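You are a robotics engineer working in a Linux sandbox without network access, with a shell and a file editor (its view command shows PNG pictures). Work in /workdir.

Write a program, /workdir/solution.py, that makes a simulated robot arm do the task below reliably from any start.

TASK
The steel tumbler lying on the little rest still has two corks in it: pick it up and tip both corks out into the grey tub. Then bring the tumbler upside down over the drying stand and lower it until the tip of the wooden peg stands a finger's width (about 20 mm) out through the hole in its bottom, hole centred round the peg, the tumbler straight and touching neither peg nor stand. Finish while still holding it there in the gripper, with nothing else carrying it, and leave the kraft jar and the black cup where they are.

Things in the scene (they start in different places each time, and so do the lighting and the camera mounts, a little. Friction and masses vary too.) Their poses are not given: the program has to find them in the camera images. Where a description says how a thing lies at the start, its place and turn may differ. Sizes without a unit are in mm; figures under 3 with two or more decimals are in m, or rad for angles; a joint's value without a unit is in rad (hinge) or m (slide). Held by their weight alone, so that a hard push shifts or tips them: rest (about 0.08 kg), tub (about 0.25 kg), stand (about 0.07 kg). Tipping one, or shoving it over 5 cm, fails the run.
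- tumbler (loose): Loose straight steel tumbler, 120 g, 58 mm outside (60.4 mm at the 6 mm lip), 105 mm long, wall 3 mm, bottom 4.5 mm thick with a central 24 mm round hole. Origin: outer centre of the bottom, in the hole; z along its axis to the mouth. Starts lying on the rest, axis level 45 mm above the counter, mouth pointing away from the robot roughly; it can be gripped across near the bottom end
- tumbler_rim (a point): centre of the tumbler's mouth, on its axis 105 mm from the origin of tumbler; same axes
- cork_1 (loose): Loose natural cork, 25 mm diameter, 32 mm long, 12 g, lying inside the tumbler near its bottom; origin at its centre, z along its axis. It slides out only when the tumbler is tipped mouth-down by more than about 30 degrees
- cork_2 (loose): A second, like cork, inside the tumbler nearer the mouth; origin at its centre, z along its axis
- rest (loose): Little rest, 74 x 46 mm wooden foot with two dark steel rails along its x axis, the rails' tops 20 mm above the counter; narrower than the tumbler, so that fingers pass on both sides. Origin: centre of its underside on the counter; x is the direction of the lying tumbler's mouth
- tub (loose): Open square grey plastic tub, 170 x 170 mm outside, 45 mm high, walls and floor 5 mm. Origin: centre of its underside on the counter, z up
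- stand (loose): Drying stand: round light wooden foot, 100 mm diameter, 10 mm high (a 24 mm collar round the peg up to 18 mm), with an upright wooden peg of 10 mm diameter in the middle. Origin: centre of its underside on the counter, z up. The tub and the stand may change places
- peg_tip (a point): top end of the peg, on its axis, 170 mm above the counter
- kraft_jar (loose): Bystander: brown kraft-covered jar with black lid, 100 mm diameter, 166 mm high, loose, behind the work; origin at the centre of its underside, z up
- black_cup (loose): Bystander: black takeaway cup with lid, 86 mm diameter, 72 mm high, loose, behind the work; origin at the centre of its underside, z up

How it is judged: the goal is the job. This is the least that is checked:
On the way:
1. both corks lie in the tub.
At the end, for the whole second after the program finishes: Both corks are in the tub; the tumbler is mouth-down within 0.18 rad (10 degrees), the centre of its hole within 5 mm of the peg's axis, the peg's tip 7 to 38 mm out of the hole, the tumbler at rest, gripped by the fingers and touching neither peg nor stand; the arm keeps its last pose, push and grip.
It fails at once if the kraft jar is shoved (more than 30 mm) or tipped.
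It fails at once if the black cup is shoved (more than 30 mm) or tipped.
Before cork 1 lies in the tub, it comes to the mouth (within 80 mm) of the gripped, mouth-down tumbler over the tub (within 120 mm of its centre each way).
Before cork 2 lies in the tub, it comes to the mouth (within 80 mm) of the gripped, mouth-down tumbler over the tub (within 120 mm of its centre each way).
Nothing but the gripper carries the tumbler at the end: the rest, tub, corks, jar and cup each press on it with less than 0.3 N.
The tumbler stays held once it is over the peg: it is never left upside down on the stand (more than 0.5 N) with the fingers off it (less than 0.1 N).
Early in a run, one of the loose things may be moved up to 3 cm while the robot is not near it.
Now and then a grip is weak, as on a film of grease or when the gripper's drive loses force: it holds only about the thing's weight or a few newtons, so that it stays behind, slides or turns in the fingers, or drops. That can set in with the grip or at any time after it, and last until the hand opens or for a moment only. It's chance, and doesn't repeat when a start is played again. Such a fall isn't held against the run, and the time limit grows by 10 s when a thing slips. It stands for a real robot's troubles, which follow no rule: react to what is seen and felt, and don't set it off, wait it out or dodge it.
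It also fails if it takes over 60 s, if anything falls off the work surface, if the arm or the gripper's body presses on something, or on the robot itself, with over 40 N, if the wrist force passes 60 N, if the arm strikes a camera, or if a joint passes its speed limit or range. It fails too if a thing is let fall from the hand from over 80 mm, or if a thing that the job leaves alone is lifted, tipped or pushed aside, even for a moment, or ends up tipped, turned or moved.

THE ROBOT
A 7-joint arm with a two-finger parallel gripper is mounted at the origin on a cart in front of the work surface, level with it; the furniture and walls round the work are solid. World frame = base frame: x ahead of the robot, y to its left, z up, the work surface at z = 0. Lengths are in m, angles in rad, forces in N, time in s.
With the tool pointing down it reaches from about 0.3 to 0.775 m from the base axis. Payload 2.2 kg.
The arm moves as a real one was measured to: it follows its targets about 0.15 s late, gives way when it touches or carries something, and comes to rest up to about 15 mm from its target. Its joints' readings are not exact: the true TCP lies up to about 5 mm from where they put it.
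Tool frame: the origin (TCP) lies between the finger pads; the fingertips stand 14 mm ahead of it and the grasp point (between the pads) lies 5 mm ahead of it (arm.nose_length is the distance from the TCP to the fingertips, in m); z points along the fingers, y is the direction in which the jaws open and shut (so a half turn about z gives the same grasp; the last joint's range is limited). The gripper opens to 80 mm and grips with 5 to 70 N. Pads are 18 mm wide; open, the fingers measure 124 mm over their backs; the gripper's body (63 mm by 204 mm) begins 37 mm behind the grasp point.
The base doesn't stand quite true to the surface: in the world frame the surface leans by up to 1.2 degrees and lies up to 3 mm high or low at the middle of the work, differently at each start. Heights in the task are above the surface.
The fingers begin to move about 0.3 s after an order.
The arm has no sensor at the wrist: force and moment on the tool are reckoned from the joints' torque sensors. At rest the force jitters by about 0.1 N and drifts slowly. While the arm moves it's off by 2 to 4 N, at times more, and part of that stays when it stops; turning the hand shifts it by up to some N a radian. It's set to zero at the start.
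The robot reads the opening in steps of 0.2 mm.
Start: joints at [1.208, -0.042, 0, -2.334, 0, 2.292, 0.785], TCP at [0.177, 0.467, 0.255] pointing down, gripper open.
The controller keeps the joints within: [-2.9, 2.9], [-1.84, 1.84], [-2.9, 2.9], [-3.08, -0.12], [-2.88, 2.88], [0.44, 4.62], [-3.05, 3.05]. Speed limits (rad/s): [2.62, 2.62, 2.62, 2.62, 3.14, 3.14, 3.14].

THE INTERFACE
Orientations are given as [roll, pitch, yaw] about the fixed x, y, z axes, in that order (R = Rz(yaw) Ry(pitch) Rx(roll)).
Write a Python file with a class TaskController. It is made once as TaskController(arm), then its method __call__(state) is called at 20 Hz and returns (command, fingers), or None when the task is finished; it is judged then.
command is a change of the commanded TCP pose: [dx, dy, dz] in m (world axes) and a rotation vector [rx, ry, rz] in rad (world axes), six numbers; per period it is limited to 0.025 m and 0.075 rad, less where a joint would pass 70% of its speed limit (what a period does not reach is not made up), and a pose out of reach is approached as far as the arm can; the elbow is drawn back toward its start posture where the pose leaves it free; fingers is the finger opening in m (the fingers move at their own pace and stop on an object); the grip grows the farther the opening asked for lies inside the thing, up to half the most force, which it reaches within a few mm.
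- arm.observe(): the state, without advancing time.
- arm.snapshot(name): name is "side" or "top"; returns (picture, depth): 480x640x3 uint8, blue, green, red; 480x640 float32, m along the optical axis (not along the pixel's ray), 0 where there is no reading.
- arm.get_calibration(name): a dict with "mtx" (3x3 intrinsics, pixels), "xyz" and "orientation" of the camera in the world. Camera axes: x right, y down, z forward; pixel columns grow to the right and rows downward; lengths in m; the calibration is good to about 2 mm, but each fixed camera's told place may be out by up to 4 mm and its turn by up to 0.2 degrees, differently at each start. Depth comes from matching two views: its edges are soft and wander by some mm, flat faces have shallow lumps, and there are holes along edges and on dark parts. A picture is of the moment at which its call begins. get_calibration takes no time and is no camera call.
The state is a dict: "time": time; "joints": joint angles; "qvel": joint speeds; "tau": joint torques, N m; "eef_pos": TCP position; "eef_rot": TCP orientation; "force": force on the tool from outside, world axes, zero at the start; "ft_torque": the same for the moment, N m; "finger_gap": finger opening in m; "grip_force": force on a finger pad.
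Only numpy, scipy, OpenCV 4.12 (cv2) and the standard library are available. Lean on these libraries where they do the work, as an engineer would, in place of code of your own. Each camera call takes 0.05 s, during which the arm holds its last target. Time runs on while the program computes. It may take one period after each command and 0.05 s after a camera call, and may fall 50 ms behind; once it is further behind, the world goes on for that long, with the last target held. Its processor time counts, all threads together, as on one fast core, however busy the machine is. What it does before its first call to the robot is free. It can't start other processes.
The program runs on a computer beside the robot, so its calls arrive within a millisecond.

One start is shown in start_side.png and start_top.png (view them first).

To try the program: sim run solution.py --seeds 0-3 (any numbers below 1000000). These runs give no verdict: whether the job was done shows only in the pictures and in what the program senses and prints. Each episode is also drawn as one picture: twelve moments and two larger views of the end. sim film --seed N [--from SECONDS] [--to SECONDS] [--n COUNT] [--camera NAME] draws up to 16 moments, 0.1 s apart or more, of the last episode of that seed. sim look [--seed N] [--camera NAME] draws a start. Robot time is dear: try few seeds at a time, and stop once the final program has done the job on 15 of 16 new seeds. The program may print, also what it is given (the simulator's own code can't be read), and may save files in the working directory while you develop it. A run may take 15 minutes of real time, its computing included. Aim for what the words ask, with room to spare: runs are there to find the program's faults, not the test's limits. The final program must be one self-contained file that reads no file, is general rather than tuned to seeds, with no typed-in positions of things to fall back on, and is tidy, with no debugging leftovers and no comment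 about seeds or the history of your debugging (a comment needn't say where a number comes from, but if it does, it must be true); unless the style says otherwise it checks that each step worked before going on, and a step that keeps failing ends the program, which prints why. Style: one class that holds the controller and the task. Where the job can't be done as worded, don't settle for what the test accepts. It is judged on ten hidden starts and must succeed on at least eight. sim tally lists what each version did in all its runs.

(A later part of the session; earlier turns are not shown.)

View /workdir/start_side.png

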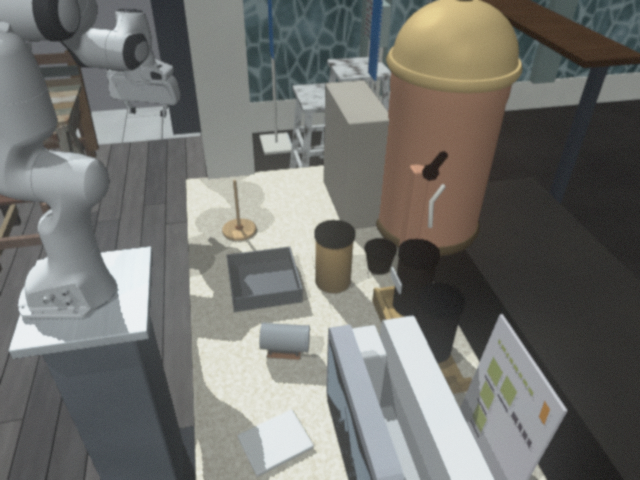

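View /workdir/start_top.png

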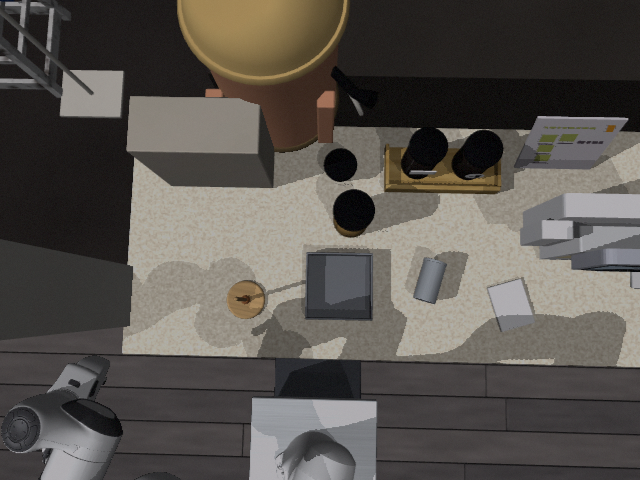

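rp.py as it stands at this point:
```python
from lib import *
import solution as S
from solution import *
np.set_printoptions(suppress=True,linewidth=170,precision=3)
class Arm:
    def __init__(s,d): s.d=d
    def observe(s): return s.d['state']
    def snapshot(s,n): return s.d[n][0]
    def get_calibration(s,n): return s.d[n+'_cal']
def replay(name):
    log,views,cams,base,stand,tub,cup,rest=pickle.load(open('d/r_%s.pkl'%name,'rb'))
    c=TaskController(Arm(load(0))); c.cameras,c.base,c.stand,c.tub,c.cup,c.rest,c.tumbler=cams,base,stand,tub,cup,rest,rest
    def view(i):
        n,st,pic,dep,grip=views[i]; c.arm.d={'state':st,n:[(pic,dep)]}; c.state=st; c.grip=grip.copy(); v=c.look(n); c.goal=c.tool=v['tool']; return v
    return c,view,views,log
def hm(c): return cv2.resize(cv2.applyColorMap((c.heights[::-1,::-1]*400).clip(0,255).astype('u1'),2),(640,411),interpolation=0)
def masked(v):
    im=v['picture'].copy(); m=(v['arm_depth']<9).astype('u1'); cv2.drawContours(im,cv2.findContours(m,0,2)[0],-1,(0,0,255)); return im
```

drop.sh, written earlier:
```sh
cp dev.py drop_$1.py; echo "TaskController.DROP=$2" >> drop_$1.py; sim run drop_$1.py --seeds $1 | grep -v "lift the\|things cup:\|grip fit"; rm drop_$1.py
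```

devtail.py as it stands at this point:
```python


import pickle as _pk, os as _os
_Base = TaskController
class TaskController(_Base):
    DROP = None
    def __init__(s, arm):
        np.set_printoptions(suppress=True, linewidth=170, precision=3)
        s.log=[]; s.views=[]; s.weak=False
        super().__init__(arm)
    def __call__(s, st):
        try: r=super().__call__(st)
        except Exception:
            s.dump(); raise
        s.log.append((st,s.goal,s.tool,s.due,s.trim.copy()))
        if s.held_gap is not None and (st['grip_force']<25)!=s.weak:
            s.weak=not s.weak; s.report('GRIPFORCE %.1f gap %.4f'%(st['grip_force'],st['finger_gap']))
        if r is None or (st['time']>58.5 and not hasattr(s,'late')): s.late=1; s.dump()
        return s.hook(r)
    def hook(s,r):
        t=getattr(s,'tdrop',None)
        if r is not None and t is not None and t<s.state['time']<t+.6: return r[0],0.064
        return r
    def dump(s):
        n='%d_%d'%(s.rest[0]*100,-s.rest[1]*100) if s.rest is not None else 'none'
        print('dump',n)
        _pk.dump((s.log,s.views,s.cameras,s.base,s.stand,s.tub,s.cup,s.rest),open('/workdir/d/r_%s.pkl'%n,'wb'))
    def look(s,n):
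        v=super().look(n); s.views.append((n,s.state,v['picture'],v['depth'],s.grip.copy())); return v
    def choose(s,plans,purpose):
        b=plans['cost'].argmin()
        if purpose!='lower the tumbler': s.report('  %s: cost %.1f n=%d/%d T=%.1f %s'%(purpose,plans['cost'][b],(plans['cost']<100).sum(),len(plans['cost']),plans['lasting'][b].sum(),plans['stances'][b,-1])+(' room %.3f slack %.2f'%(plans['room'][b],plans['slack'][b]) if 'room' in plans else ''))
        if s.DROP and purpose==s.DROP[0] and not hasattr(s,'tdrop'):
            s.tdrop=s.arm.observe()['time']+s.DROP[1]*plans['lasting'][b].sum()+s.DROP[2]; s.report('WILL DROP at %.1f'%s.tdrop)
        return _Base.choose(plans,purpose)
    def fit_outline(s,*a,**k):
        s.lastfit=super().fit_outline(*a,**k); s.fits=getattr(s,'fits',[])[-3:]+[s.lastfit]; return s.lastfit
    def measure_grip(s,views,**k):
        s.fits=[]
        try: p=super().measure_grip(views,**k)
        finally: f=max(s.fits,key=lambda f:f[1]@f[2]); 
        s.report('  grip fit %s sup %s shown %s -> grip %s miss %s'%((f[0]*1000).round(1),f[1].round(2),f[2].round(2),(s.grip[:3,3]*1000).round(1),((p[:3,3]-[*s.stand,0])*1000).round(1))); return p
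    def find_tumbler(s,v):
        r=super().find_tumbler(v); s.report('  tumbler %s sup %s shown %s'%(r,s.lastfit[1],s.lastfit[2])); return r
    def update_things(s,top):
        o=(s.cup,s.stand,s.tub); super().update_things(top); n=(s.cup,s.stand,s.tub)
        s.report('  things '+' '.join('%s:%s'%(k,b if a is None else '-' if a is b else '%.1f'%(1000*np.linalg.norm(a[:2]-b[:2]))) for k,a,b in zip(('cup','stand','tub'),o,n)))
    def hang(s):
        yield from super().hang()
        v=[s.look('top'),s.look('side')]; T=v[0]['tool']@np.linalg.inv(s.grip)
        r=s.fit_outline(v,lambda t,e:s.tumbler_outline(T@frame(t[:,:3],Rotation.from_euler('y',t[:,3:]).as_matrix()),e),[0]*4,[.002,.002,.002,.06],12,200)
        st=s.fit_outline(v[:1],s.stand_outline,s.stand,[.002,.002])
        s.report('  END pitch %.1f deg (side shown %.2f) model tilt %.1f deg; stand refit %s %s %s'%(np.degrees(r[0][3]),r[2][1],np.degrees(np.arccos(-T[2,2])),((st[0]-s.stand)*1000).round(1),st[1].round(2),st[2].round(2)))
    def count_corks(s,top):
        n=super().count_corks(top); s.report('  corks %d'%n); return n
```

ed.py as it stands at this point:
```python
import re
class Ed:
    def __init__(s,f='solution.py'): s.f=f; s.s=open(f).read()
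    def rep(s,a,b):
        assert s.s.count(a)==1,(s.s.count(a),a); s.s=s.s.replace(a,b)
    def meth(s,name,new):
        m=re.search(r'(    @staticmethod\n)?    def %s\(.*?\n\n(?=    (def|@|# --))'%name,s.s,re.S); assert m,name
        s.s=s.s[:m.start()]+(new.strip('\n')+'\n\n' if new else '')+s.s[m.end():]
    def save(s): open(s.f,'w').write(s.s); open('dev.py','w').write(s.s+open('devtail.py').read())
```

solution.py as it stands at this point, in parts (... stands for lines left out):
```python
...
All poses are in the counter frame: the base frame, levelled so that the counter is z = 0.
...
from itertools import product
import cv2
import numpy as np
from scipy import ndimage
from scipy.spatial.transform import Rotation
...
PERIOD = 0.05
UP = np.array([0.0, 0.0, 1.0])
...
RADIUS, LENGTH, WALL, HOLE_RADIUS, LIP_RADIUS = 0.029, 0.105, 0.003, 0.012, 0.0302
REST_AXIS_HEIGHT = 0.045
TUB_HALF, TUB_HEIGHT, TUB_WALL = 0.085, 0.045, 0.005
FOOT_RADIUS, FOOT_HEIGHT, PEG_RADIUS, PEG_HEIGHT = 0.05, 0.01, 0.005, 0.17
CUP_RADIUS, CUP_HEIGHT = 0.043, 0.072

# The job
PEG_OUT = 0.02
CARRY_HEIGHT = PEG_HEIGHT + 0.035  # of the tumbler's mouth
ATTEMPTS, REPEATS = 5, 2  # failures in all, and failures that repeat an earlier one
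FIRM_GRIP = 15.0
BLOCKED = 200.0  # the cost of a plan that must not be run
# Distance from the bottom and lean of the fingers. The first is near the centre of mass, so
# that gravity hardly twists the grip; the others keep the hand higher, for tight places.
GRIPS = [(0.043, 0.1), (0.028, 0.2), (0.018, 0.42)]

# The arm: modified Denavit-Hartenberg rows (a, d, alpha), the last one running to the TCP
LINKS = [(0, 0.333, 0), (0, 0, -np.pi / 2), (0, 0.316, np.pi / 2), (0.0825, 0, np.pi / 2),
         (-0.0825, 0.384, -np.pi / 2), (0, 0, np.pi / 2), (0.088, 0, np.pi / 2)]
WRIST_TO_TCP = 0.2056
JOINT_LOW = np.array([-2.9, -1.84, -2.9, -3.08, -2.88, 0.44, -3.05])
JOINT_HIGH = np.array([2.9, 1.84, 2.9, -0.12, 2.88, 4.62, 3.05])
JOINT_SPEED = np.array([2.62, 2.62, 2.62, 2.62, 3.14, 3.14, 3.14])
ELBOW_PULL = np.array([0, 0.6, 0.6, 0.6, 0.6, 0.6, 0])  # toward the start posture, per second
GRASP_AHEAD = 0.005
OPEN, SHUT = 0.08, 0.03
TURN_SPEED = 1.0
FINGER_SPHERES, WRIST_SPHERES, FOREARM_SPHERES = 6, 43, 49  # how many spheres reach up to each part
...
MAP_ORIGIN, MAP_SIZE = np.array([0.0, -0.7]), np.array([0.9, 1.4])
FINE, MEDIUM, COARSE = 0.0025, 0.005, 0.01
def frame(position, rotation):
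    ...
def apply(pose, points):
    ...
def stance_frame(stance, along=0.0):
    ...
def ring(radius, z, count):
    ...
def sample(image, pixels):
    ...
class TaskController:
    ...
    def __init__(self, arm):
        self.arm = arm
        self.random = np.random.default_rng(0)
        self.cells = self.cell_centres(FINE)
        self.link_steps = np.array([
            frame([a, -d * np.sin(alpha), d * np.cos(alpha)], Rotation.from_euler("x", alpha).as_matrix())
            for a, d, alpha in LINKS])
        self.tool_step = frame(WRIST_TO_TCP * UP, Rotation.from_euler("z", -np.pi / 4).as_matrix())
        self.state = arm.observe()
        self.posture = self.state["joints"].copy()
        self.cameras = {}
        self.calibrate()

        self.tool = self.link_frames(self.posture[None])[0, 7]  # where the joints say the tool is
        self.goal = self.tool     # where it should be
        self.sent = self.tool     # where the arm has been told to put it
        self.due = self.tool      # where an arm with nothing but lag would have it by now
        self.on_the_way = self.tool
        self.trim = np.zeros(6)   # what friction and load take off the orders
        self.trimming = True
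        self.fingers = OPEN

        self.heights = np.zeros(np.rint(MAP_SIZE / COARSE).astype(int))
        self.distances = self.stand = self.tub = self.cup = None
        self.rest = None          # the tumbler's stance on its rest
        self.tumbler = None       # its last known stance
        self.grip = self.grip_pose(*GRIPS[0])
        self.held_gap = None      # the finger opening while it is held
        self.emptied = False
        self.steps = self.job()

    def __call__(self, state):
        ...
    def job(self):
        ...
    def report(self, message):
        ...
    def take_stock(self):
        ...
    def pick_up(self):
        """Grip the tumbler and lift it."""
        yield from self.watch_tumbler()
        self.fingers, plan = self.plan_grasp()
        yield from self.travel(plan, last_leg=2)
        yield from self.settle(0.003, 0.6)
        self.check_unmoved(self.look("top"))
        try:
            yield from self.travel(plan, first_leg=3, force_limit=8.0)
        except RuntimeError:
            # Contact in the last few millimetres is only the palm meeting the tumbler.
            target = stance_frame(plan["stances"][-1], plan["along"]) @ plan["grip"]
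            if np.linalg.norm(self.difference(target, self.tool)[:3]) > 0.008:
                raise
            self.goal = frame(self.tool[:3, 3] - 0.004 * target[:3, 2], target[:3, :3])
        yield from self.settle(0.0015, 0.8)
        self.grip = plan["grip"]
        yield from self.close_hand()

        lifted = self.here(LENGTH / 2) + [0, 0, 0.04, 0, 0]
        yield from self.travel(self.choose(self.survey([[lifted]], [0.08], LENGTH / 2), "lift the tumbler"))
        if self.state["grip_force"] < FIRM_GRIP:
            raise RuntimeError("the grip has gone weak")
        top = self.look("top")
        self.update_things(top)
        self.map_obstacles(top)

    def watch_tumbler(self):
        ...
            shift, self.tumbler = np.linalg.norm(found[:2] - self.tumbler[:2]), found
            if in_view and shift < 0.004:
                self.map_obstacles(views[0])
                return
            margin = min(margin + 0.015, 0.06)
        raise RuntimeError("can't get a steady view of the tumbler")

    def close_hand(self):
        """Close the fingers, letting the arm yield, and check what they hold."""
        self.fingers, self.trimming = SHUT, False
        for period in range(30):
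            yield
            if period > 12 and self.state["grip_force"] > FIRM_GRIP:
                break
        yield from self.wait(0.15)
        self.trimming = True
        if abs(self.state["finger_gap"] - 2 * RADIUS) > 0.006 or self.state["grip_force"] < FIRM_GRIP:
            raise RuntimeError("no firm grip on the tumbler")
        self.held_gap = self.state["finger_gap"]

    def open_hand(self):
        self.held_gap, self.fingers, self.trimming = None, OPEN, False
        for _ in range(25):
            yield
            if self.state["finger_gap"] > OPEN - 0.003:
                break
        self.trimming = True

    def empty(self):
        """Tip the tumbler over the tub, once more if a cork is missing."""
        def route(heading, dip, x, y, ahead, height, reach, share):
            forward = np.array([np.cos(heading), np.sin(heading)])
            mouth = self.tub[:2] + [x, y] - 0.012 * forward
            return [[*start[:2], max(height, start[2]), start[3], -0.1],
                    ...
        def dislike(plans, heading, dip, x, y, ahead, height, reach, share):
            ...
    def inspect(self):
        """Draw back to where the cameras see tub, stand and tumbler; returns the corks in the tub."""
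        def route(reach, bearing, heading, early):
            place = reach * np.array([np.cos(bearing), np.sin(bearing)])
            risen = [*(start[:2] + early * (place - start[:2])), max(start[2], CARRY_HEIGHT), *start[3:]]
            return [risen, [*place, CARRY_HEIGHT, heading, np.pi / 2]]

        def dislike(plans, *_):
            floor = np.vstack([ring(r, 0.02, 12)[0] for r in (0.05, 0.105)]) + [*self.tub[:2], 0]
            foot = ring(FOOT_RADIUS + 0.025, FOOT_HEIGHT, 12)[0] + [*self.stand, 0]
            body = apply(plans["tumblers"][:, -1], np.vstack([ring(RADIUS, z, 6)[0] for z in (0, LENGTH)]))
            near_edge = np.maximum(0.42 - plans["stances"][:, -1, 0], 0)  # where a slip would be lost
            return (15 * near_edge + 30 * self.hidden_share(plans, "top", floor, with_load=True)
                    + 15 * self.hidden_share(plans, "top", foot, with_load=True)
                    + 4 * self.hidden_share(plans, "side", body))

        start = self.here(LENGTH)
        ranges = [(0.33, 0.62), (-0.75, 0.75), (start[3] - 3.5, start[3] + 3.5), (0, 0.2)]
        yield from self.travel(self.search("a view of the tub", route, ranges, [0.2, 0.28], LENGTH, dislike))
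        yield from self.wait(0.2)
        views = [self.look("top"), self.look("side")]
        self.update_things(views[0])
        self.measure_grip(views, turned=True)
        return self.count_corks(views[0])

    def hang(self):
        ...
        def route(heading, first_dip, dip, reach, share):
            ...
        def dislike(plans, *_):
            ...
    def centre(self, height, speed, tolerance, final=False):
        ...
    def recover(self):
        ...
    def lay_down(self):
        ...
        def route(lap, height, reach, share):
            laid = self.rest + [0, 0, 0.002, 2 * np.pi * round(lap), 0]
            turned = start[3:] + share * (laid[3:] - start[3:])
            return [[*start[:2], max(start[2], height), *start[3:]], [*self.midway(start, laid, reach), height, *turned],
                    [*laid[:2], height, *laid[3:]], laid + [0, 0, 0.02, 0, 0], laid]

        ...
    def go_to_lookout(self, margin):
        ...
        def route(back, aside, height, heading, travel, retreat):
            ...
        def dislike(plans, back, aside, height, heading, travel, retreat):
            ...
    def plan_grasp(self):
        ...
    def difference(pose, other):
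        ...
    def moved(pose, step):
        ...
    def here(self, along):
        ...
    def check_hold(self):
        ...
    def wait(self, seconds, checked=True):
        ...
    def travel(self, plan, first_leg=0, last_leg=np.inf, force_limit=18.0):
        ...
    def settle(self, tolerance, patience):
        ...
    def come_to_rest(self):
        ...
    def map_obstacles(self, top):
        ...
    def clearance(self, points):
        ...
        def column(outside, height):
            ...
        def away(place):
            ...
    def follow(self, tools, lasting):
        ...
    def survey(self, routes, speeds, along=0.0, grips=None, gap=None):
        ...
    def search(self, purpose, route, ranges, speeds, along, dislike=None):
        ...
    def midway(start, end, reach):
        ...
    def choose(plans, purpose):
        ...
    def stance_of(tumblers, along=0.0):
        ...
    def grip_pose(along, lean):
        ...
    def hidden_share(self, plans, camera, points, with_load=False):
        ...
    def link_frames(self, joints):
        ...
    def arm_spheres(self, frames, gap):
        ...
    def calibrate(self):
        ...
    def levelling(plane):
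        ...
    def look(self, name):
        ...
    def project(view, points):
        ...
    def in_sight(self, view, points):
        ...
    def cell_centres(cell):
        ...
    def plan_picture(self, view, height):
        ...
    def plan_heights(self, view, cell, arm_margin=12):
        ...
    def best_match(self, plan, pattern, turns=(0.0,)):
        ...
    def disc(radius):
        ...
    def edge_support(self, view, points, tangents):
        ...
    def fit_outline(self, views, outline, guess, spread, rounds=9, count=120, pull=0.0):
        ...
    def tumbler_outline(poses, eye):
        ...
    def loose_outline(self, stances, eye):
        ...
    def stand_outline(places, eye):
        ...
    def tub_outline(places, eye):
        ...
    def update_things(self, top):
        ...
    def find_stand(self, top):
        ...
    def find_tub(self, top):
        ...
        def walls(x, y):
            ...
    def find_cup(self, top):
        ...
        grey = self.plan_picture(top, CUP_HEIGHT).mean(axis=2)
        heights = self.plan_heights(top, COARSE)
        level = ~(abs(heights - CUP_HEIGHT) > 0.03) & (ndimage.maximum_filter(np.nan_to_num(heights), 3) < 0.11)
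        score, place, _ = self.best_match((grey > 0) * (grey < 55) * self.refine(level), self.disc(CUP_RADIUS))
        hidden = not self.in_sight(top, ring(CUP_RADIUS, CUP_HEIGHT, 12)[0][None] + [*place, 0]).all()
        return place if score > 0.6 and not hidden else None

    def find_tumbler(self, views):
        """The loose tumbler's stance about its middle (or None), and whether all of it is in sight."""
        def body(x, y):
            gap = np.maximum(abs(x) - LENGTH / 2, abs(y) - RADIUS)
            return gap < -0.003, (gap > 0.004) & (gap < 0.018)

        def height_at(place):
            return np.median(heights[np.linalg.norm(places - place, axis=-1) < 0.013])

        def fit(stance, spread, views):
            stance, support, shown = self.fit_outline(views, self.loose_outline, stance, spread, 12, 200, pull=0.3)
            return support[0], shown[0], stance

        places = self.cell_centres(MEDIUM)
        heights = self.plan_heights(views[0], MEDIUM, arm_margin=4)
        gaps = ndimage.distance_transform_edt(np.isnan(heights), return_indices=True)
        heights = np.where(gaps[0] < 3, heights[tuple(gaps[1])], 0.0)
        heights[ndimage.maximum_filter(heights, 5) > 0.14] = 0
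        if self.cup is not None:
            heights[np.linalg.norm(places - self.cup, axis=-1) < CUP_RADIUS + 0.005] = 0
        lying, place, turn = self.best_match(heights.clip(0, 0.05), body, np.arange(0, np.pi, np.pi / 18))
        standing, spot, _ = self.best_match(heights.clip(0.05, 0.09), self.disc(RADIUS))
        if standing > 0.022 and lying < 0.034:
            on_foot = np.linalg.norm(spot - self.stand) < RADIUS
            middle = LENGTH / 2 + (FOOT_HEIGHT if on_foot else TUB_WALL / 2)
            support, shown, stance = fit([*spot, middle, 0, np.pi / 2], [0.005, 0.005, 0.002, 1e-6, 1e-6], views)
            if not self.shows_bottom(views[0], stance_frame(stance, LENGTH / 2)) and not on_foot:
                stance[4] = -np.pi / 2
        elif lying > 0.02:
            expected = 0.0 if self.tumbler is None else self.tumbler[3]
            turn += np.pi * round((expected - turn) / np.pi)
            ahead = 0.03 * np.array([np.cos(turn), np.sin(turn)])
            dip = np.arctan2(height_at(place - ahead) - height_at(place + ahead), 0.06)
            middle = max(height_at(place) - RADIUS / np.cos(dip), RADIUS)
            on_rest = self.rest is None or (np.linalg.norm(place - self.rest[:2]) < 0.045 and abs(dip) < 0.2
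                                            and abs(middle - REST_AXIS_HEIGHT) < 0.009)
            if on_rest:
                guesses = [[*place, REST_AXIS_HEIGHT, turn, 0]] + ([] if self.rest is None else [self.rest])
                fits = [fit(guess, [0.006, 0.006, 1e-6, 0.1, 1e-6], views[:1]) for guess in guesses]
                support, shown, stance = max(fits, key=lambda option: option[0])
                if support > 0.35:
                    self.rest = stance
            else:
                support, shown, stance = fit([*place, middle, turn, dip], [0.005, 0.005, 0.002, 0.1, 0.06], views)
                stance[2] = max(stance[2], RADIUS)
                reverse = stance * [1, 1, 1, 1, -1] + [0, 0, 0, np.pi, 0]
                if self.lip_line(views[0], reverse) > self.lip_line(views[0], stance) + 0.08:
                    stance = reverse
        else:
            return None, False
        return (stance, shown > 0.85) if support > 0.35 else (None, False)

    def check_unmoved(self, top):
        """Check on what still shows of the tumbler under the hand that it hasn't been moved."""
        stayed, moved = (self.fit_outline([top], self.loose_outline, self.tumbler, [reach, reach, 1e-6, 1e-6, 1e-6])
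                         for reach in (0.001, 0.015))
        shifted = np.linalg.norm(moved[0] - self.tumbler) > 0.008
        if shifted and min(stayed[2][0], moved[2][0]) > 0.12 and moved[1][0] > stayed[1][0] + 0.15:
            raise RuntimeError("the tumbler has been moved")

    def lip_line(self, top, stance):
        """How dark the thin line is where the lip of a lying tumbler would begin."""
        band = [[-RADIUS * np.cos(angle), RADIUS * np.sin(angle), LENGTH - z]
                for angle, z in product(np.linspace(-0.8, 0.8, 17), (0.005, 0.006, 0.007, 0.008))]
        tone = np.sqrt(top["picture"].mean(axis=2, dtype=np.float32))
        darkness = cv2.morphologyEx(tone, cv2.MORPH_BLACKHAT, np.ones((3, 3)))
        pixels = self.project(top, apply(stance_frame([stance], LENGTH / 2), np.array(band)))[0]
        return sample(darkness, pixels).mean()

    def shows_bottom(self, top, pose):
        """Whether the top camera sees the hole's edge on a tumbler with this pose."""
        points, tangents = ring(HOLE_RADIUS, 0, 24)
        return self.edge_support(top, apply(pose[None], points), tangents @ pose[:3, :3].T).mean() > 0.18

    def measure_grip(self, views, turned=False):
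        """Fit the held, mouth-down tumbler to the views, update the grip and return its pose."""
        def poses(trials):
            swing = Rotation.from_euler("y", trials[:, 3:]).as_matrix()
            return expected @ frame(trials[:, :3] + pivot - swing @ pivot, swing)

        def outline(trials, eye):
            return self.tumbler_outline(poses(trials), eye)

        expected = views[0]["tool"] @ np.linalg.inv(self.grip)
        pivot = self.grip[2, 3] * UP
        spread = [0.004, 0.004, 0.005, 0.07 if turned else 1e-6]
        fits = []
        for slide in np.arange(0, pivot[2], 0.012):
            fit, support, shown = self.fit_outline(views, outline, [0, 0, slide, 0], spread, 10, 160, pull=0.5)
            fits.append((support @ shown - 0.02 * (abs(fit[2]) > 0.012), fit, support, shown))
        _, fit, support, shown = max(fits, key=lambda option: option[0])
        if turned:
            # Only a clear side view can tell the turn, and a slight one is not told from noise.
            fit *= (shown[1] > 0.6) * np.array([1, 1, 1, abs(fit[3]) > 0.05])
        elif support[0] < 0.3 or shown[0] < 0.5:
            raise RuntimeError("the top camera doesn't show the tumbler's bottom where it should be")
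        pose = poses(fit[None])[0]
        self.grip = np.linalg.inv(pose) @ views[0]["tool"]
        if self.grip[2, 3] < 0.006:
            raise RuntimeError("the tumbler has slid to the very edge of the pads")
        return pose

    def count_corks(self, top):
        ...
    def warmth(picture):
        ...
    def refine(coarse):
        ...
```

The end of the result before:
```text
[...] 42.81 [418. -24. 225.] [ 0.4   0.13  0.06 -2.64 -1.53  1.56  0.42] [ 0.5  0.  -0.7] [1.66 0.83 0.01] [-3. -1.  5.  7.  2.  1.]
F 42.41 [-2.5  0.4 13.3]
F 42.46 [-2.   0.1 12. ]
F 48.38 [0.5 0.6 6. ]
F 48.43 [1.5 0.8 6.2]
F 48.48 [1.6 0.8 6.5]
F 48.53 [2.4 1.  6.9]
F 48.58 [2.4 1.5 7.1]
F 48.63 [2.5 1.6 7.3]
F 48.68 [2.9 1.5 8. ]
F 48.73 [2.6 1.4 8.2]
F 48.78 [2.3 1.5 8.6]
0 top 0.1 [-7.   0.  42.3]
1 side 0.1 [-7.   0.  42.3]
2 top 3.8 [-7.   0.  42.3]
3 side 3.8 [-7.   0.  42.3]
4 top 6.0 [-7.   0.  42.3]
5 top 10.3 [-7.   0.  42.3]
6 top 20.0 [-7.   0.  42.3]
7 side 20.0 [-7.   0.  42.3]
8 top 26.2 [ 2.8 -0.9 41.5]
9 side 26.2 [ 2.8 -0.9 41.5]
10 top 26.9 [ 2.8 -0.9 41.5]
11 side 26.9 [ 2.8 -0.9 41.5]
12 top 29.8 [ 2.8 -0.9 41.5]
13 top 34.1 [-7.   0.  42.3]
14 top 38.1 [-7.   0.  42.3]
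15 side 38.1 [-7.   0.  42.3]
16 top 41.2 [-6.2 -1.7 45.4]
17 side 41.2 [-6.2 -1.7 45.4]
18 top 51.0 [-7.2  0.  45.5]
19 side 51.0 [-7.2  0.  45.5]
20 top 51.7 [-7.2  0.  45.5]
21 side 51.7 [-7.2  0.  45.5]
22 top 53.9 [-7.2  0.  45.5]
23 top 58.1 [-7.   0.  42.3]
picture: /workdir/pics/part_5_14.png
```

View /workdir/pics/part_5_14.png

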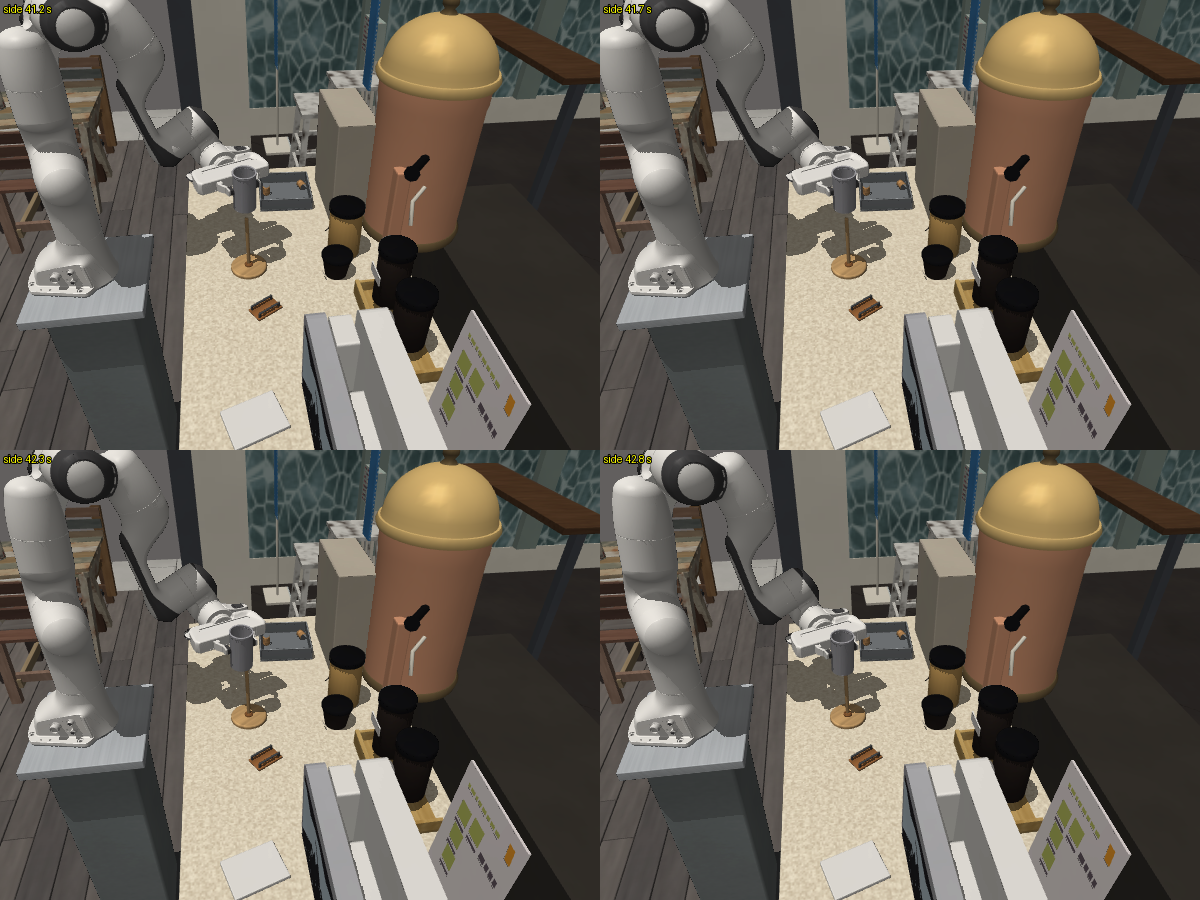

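```bash
cd /workdir; cat > t9.py <<'E'
from rp import *
def tile(c,v,p,r=36,k=5): return cv2.resize(cv2.getRectSubPix(v['picture'],(2*r,2*r),tuple(np.rint(c.project(v,np.array(p))[0]))),None,fx=k,fy=k,interpolation=cv2.INTER_CUBIC)
c,view,views,log=replay('45_19')
r1=[tile(c,view(i),[.486,.131,.03]) for i in (10,11)]
for i in (14,15): v=view(i); r1.append(tile(c,v,v['tool'][:3,3]))
r2=[]
for i in (16,): v=view(i); r2.append(tile(c,v,v['tool'][:3,3]))
c,view,views,log=replay('47_26')
I=[i for i,v in enumerate(views) if abs(v[1]['time']-26.7)<.2]
r2+=[tile(c,view(i),[.362,-.403,.03]) for i in I]; r2.append(r2[0]*0)
cv2.imwrite('a.png',np.vstack([np.hstack(r1),np.hstack(r2)]))
for name in ('45_19','56_21','59_18','44_27','53_10','49_26','53_36','53_22','47_26','45_34'):
    c,view,views,log=replay(name); out=[]
    for i,w in enumerate(views):
        if w[0]=='side' and abs(w[1]['finger_gap']-.06)<.004:
            v=view(i-1); s=view(i); T=c.measure_grip([v,s],turned=True)
            p,t=ring(HOLE_RADIUS,0,24); e=c.edge_support(v,apply(T[None],p),t@T[:3,:3].T).mean()
            g=v['picture'].mean(2,dtype=np.float32); a=[sample(g,c.project(v,apply(T[None],ring(r,0,24)[0]))[0]) for r in (.007,.019,.0275)]
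            out.append('%.2f(%d,%d,%d)'%(e,*map(np.median,a)))
    print(name,*out)
E
python3 t9.py
```

View /workdir/a.png

```text
45_19 0.41(83,61,136) 0.07(51,51,143) 0.29(56,47,146)
56_21 0.54(70,78,147) 0.47(87,77,149) 0.53(76,79,144) 0.53(76,80,141) 0.53(75,79,139)
59_18 0.55(126,73,137) 0.53(49,70,146) 0.51(49,70,143) 0.47(71,72,123) 0.46(70,72,127) 0.45(74,71,124) 0.44(73,72,125)
44_27 0.59(25,56,104) 0.36(27,58,116) 0.56(35,59,109) 0.56(29,59,124) 0.54(42,59,117) 0.53(39,59,119)
53_10 0.64(167,77,157) 0.49(74,79,147) 0.61(75,79,146) 0.54(69,79,146) 0.54(70,79,145)
49_26 0.71(185,72,149) 0.72(149,77,150) 0.63(146,80,148) 0.62(110,79,139)
53_36 0.41(41,60,113) 0.54(43,64,133) 0.50(46,64,135) 0.49(45,65,134) 0.45(54,64,139) 0.45(49,64,131)
53_22 0.60(30,73,142) 0.62(92,73,161) 0.52(104,73,117) 0.53(87,73,116) 0.52(103,73,144)
47_26 0.66(172,66,142) 0.54(45,64,140)
45_34 0.57(37,67,134) 0.65(135,74,146) 0.63(112,74,146) 0.55(65,73,142) 0.55(57,74,143) 0.55(57,74,143)
```

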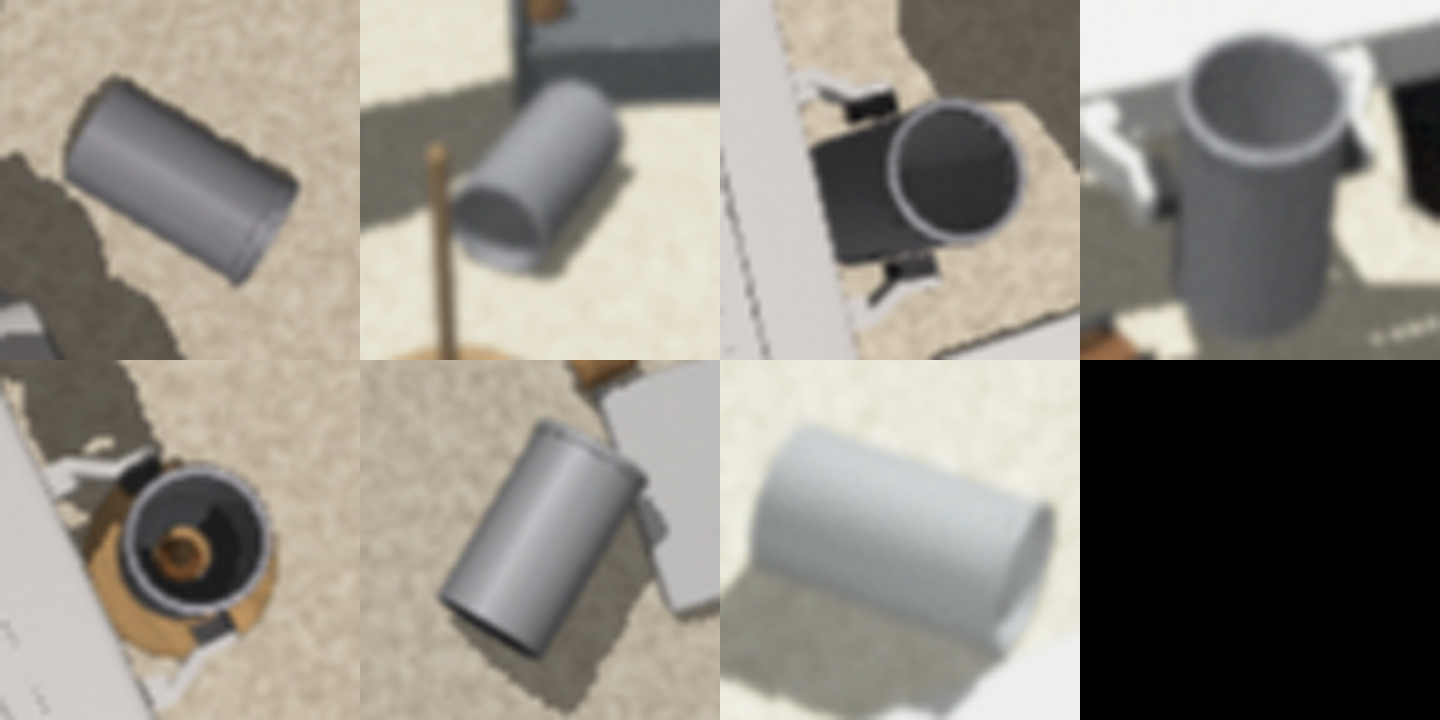

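```bash
cd /workdir; python3 - <<'E'
from ed import *
e=Ed()
e.meth('find_tumbler','''
    def find_tumbler(self, views):
        """The loose tumbler's stance about its middle (or None), and whether all of it is in sight."""
        def body(x, y):
            gap = np.maximum(abs(x) - LENGTH / 2, abs(y) - RADIUS)
            return gap < -0.003, (gap > 0.004) & (gap < 0.018)

        def height_at(place):
            return np.median(heights[np.linalg.norm(places - place, axis=-1) < 0.013])

        def fit(guesses, spread, views):
            fits = [self.fit_outline(views, self.loose_outline, guess, spread, 11, 160, 0.3) for guess in guesses]
            stance, support, shown = max(fits, key=lambda option: option[1].sum())
            return stance, support[0], shown[0]

        places = self.cell_centres(MEDIUM)
        heights = self.plan_heights(views[0], MEDIUM, arm_margin=4)
        gaps, nearest = ndimage.distance_transform_edt(np.isnan(heights), return_indices=True)
        heights = np.where(gaps < 3, heights[tuple(nearest)], 0.0)
        heights[ndimage.maximum_filter(heights, 5) > 0.14] = 0
        if self.cup is not None:
            heights[np.linalg.norm(places - self.cup, axis=-1) < CUP_RADIUS + 0.005] = 0
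        lying, place, turn = self.best_match(heights.clip(0, 0.05), body, np.arange(0, np.pi, np.pi / 18))
        standing, spot, _ = self.best_match(heights.clip(0.05, 0.09), self.disc(RADIUS))

        if standing > 0.022 and lying < 0.034:
            on_peg = np.linalg.norm(spot - self.stand) < FOOT_RADIUS
            guess = [*spot, LENGTH / 2 + (FOOT_HEIGHT if on_peg else TUB_WALL / 2), 0, np.pi / 2]
            stance, support, shown = fit([guess], [0.005, 0.005, 0.002, FIXED, FIXED], views)
            if on_peg:
                self.stand = stance[:2]
            elif not self.shows_hole(views[0], stance_frame(stance, LENGTH / 2)):
                stance[4] = -np.pi / 2
        elif lying > 0.02:
            expected = 0.0 if self.rest is None else self.rest[3]
            turn += np.pi * round((expected - turn) / np.pi)
            ahead = np.array([np.cos(turn), np.sin(turn)])
            dip = np.arctan2(height_at(place - 0.03 * ahead) - height_at(place + 0.03 * ahead), 0.06)
            middle = height_at(place) - RADIUS / np.cos(dip)
            starts = [place + shift * ahead for shift in (-0.008, 0, 0.008)]
            on_rest = self.rest is None or (np.linalg.norm(place - self.rest[:2]) < 0.05 and abs(dip) < 0.25
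                                            and middle > REST_AXIS_HEIGHT - 0.008 and abs(turn - expected) < 0.7)
            if on_rest or abs(dip) < 0.25:
                in_tub = np.linalg.norm(place - self.tub[:2]) < TUB_HALF
                middle = REST_AXIS_HEIGHT if on_rest else max(LIP_RADIUS + TUB_WALL * in_tub, middle - 0.003)
                stance, support, shown = fit([[*start, middle, turn, 0] for start in starts],
                                             [0.005, 0.005, FIXED, 0.1, FIXED], views[:1])
            else:
                stance, support, shown = fit([[*start, middle, turn, dip] for start in starts],
                                             [0.005, 0.005, 0.002, 0.1, 0.06], views)
            reverse = stance * [1, 1, 1, 1, -1] - [0, 0, 0, np.copysign(np.pi, stance[3]), 0]
            if on_rest and support > SEEN:
                self.rest = stance
            elif self.lip_line(views[0], reverse) > self.lip_line(views[0], stance):
                stance = reverse
        else:
            return None, False
        return (stance, shown > 0.85) if support > SEEN else (None, False)
''')
e.meth('lip_line','''
    def lip_line(self, top, stance):
        """How clearly a lying tumbler shows a thin dark line, with steel on both sides, at its lip."""
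        pose = stance_frame(stance, LENGTH / 2)
        eye = np.linalg.solve(pose, top["pose"][:, 3])
        angle, z = np.meshgrid(np.arctan2(eye[1], eye[0]) + np.linspace(-0.9, 0.9, 19),
                               LENGTH + np.arange(-15, 3) * 0.001)
        points = apply(pose, np.dstack([RADIUS * np.cos(angle), RADIUS * np.sin(angle), z]))
        tone = sample(np.sqrt(top["picture"], dtype=np.float32), self.project(top, points)[0])
        inner, line, outer = tone[:-6], tone[3:-3], tone[6:]
        return np.max(np.mean(np.minimum(inner, outer) - line - 0.5 * abs(inner - outer), axis=(1, 2)))
''')
e.meth('shows_bottom','''
    def shows_hole(self, top, pose):
        """Whether the top camera sees the hole's edge on a tumbler with this pose."""
        points, tangents = ring(HOLE_RADIUS, 0, 24)
        return self.edge_support(top, apply(pose[None], points), tangents @ pose[:3, :3].T).mean() > 0.31
''')
e.rep("BLOCKED = 200.0","SEEN = 0.35  # the edge support at which an outline counts as found\nFIXED = 1e-6  # the spread of a parameter that a fit leaves as it is\nBLOCKED = 200.0")
e.s=e.s.replace("reach, 1e-6, 1e-6, 1e-6]","reach, FIXED, FIXED, FIXED]").replace("if turned else 1e-6","if turned else FIXED")
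e.rep('''        self.measure_grip(views, turned=True)
        return self.count_corks(views[0])
''','''        pose = self.measure_grip(views, turned=True)
        if self.ends_unsure and self.in_sight(views[0], pose[None, None, :3, 3]).all():
            self.ends_unsure = False
            if not self.shows_hole(views[0], pose):
                self.report("the tumbler is the other way round in the hand")
                self.grip = frame(LENGTH * UP, np.diag([1, -1, -1])) @ self.grip
                if self.emptied:
                    return (yield from self.inspect())
        return self.count_corks(views[0])
''')
e.rep('''                    + 4 * self.hidden_share(plans, "side", body))''','''                    + 4 * self.hidden_share(plans, "side", body)
                    + 10 * self.ends_unsure * self.hidden_share(plans, "top", body[:, :6]))''')
e.rep("        self.emptied = False\n","        self.ends_unsure = False  # whether its mouth may have been taken for its bottom\n        self.emptied = False\n")
e.rep('''        self.grip = plan["grip"]
        yield from self.close_hand()
''','''        self.grip, self.ends_unsure = plan["grip"], self.tumbler is not self.rest
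        yield from self.close_hand()
''')
e.meth('close_hand','''
    def close_hand(self):
        """Close the fingers and check what they hold; a feeble grip is taken anew."""
        opening = self.fingers
        for tries in range(2):
            if tries:
                self.report("the grip is weak: gripping again")
                yield from self.open_hand(opening)
            self.fingers, self.trimming = SHUT, False  # the arm is left to yield
            for period in range(22):
                yield
                if period > 12 and self.state["grip_force"] > FIRM_GRIP:
                    break
            yield from self.wait(0.15)
            self.trimming = True
            if abs(self.state["finger_gap"] - 2 * RADIUS) > 0.006:
                break
            if self.state["grip_force"] > FIRM_GRIP:
                self.held_gap = self.state["finger_gap"]
                return
        raise RuntimeError("no firm grip on the tumbler")
''')
e.rep("def open_hand(self):\n        self.held_gap, self.fingers, self.trimming = None, OPEN, False","def open_hand(self, opening=OPEN):\n        self.held_gap, self.fingers, self.trimming = None, opening, False")
e.rep('self.state["finger_gap"] > OPEN - 0.003','self.state["finger_gap"] > opening - 0.003')
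e.rep("[0, 0, 0.002, 2 * np.pi * round(lap), 0]","[0, 0, 0.004, 2 * np.pi * round(lap), 0]")
e.save()
d=Ed('devtail.py'); d.rep("v['picture'],v['depth'],s.grip.copy()","v['picture'],(v['depth']*10000).clip(0,65535).astype('u2'),s.grip.copy()"); d.rep("_pk.dump((s.log,s.views,","_pk.dump((s.log,s.views[-38:],");open('devtail.py','w').write(d.s); Ed().save()
r=Ed('rp.py'); r.rep("c.arm.d={","dep=dep if dep.dtype!='u2' else dep.astype('f4')/10000; c.arm.d={"); open('rp.py','w').write(r.s)
E
cat > t10.py <<'E'
from rp import *
for k in range(18):
    c=TaskController(Arm(load(k))); c.take_stock(); top=c.look('top'); s=c.tumbler
    print(k,s,'%.2f %.2f'%(c.lip_line(top,s),c.lip_line(top,s+[0,0,0,np.pi,0])))
for name,t in (('45_19',26.2),('45_19',26.9),('47_26',26.7)):
    c,view,views,log=replay(name)
    V=[view(i) for i,v in enumerate(views) if abs(v[1]['time']-t)<.2]
    s,ok=c.find_tumbler(V); print(name,s,ok,'%.2f %.2f'%(c.lip_line(V[0],s),c.lip_line(V[0],s+[0,0,0,np.pi,0])))
E
python3 t10.py
```

```text
0 [ 0.533 -0.364  0.045  0.292  0.   ] 0.17 -0.01
1 [ 0.517 -0.218  0.045 -0.019 -0.   ] 0.76 0.18
2 [ 0.542 -0.333  0.045 -0.36   0.   ] 0.42 -0.04
3 [ 0.498 -0.264  0.045 -0.01  -0.   ] 0.36 1.20
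4 [ 0.535 -0.23   0.045 -0.178 -0.   ] 0.42 -0.02
5 [ 0.567 -0.218  0.045  0.063  0.   ] 0.25 -0.02
6 [ 0.596 -0.19   0.045 -0.258  0.   ] 0.60 -0.04
7 [ 0.442 -0.276  0.045 -0.077 -0.   ] 0.39 -0.04
8 [ 0.46  -0.35   0.045 -0.057  0.   ] 0.50 -0.01
9 [ 0.531 -0.108  0.045  0.301 -0.   ] 0.47 1.37
10 [ 0.585 -0.214  0.045  0.074  0.   ] 0.11 -0.02
11 [ 0.477 -0.266  0.045 -0.391  0.   ] 0.56 -0.02
12 [ 0.44  -0.201  0.045 -0.366 -0.   ] 0.38 1.15
13 [ 0.499 -0.329  0.045 -0.032 -0.   ] 0.44 0.44
14 [ 0.457 -0.197  0.045  0.541 -0.   ] 0.01 -0.04
15 [ 0.465 -0.312  0.045  0.041 -0.   ] 0.50 -0.03
16 [ 0.485 -0.381  0.045 -0.151 -0.   ] 0.35 -0.04
17 [ 0.456 -0.339  0.045 -0.722 -0.   ] 0.57 -0.01
45_19 [ 0.485  0.129  0.03  -2.13   0.   ] True 0.20 -0.03
45_19 [ 0.485  0.129  0.03  -2.126 -0.   ] True 0.19 -0.02
47_26 [ 0.362 -0.403  0.03  -0.571  0.   ] True 0.59 -0.02
```

```bash
cd /workdir; python3 - <<'E'
from ed import *
e=Ed()
e.rep('''        return np.max(np.mean(np.minimum(inner, outer) - line - 0.5 * abs(inner - outer), axis=(1, 2)))''',
'''        # The cap keeps the much darker sliver of the bottom from outdoing the lip's faint line.
        darkness = np.minimum(np.minimum(inner, outer) - line, 0.6)
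        return np.max(np.mean(darkness - 0.7 * abs(inner - outer), axis=(1, 2)))''')
e.save()
E
python3 t10.py | awk '{print $1,$(NF-1),$NF}' | xargs -n 21; sh drop.sh 13 "('pour',0.85,0.5)"; sh drop.sh 14 "('the peg',0.15,0)"
```

```text
0 0.07 -0.04 1 0.26 -0.04 2 0.22 -0.05 3 0.14 -0.03 4 -0.01 -0.03 5 0.09 -0.03 6 0.30 -0.05
7 0.16 -0.05 8 0.29 -0.02 9 0.17 -0.01 10 -0.08 -0.03 11 0.27 -0.03 12 0.13 -0.13 13 0.32 -0.03
14 -0.08 -0.05 15 0.31 -0.03 16 0.03 -0.05 17 0.31 -0.02 45_19 0.16 -0.04 45_19 0.15 -0.03 47_26 0.36 -0.02
seed 13: stopped at 60.00 s: out of time (60.0 s, 9.21 s of it while the program computed)
  peaks (forces smoothed over 0.04 s; joint_speed as a share of its limit): {'wrist_N': 2.88, 'joint_speed': 0.51}
  printed:
    0.1 s:   tumbler (array([ 0.5  , -0.329,  0.045, -0.035,  0.   ]), np.True_) sup [0.484] shown [1.]
    0.1 s:   a lookout: cost 2.4 n=57/60 T=2.9 [ 0.365 -0.3    0.138 -0.324  0.   ] room 0.043 slack 0.50
    4.4 s:   tumbler (array([ 0.5  , -0.329,  0.045, -0.037,  0.   ]), np.True_) sup [0.491] shown [1.]
    4.4 s:   grip the tumbler: cost 0.4 n=9/18 T=1.4 [ 0.5   -0.329  0.045 -0.037  0.   ] room 0.037 slack 0.50
    10.4 s:   pour: cost 3.6 n=42/108 T=4.8 [0.536 0.234 0.095 1.583 1.107] room 0.032 slack 0.41
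    10.4 s: WILL DROP at 16.0
    16.4 s: GRIPFORCE 0.0 gap 0.0625
    16.8 s:   a view of the tub: cost 0.7 n=46/60 T=1.7 [ 0.404 -0.057  0.205  1.803  1.571] room 0.039 slack 0.45
    17.1 s: the tumbler has slipped out of the fingers
    18.4 s:   a lookout: cost 3.0 n=76/108 T=1.5 [0.378 0.059 0.149 1.338 0.   ] room 0.032 slack 0.27
    20.8 s:   tumbler (array([0.541, 0.252, 0.063, 0.   , 1.571]), np.True_) sup [0.512 0.335] shown [1. 1.]
    21.6 s:   tumbler (array([ 0.541,  0.251,  0.064, -0.   ,  1.571]), np.True_) sup [0.515 0.343] shown [1. 1.]
    21.6 s:   grip the tumbler: cost 5.3 n=19/96 T=4.5 [0.541 0.251 0.064 2.749 1.571] room 0.022 slack 0.30
    30.3 s: GRIPFORCE 35.0 gap 0.0600
    31.4 s:   pour: cost 217.9 n=0/108 T=6.7 [0.549 0.233 0.095 1.082 1.318] room -0.003 slack 0.36
    31.4 s: no free way to pour
    33.4 s:   the rest: cost 1.3 n=36/60 T=4.4 [ 0.5   -0.329  0.049 -0.037  0.   ] room 0.020 slack 0.35
    40.5 s:   a lookout: cost 1.1 n=56/60 T=1.0 [ 0.424 -0.348  0.125  0.039  0.   ] room 0.041 slack 0.70
    42.3 s:   tumbler (array([ 0.506, -0.327,  0.045, -0.032,  0.   ]), np.True_) sup [0.503] shown [1.]
    43.0 s:   tumbler (array([ 0.506, -0.327,  0.045, -0.028, -0.   ]), np.True_) sup [0.503] shown [1.]
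    43.0 s:   grip the tumbler: cost 0.4 n=10/18 T=1.3 [ 0.506 -0.327  0.045 -0.028 -0.   ] room 0.037 slack 0.70
    49.5 s:   pour: cost 4.6 n=49/108 T=4.6 [0.554 0.21  0.095 1.567 1.092] room 0.021 slack 0.32
    55.9 s:   a view of the tub: cost 0.9 n=44/60 T=1.8 [ 0.41  -0.104  0.205  1.844  1.571] room 0.030 slack 0.39
    dump 50_32
    58.7 s:   corks 2
    58.7 s:   the peg: cost 1.1 n=48/60 T=2.1 [ 0.553 -0.103  0.15   1.957  1.571] room 0.019 slack 0.39
seed 13 drawn, picture: /workdir/pics/film_40_13.png
1 run
seed 14: stopped at 60.00 s: out of time (60.0 s, 7.41 s of it while the program computed)
  peaks (forces smoothed over 0.04 s; joint_speed as a share of its limit): {'wrist_N': 3.17, 'joint_speed': 0.47}
  printed:
    0.1 s:   tumbler (array([ 0.457, -0.197,  0.045,  0.542, -0.   ]), np.True_) sup [0.592] shown [1.]
    0.1 s:   a lookout: cost 2.2 n=55/60 T=3.1 [ 0.376 -0.242  0.162  0.62   0.   ] room 0.041 slack 0.46
    4.5 s:   tumbler (array([ 0.457, -0.198,  0.045,  0.547, -0.   ]), np.True_) sup [0.558] shown [1.]
    4.5 s:   grip the tumbler: cost 0.4 n=12/18 T=1.3 [ 0.457 -0.198  0.045  0.547 -0.   ] room 0.037 slack 0.46
    11.0 s:   pour: cost 7.0 n=34/108 T=5.8 [0.557 0.305 0.095 2.554 1.084] room 0.030 slack 0.59
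    19.2 s:   a view of the tub: cost 0.4 n=41/60 T=1.2 [0.424 0.169 0.205 2.468 1.571] room 0.034 slack 0.48
    21.5 s:   corks 2
    21.5 s:   the peg: cost 2.6 n=53/60 T=2.4 [ 0.423 -0.034  0.15   2.047  1.571] room 0.020 slack 0.37
    21.5 s: WILL DROP at 22.9
    23.3 s: GRIPFORCE 0.0 gap 0.0625
    24.0 s: the tumbler has slipped out of the fingers
    25.2 s:   a lookout: cost 2.9 n=41/60 T=2.3 [ 0.333 -0.155  0.214  0.963  0.   ] room 0.043 slack 0.26
    28.4 s:   tumbler (array([ 0.513,  0.155,  0.03 , -2.102,  0.   ]), np.True_) sup [0.606] shown [1.]
    29.0 s:   tumbler (array([ 0.513,  0.155,  0.03 , -2.104,  0.   ]), np.True_) sup [0.606] shown [1.]
    29.0 s:   grip the tumbler: cost 3.0 n=9/18 T=3.7 [ 0.513  0.155  0.03  -2.104  0.   ] room 0.022 slack 0.30
    36.8 s: the grip is weak: gripping again
    38.2 s: no firm grip on the tumbler
    39.2 s:   a lookout: cost 4.5 n=90/108 T=1.7 [ 0.376  0.241  0.164 -1.097  0.   ] room 0.022 slack 0.52
    41.8 s:   tumbler (array([ 0.508,  0.157,  0.03 , -2.097,  0.   ]), np.True_) sup [0.611] shown [1.]
    42.5 s:   tumbler (array([ 0.508,  0.157,  0.03 , -2.096,  0.   ]), np.True_) sup [0.611] shown [1.]
    42.5 s:   grip the tumbler: cost 2.4 n=11/18 T=2.0 [ 0.508  0.157  0.03  -2.096  0.   ] room 0.022 slack 0.52
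    48.5 s: GRIPFORCE 35.0 gap 0.0605
    49.6 s:   a view of the tub: cost 3.0 n=72/108 T=2.6 [ 0.45  -0.38   0.205 -3.123  1.571] room 0.020 slack 0.69
    53.6 s:   corks 2
    53.6 s:   the peg: cost 1.2 n=52/60 T=2.8 [ 0.407 -0.07   0.15  -2.278  1.571] room 0.014 slack 0.36
    dump 45_19
seed 14 drawn, picture: /workdir/pics/film_41_14.png
1 run
```

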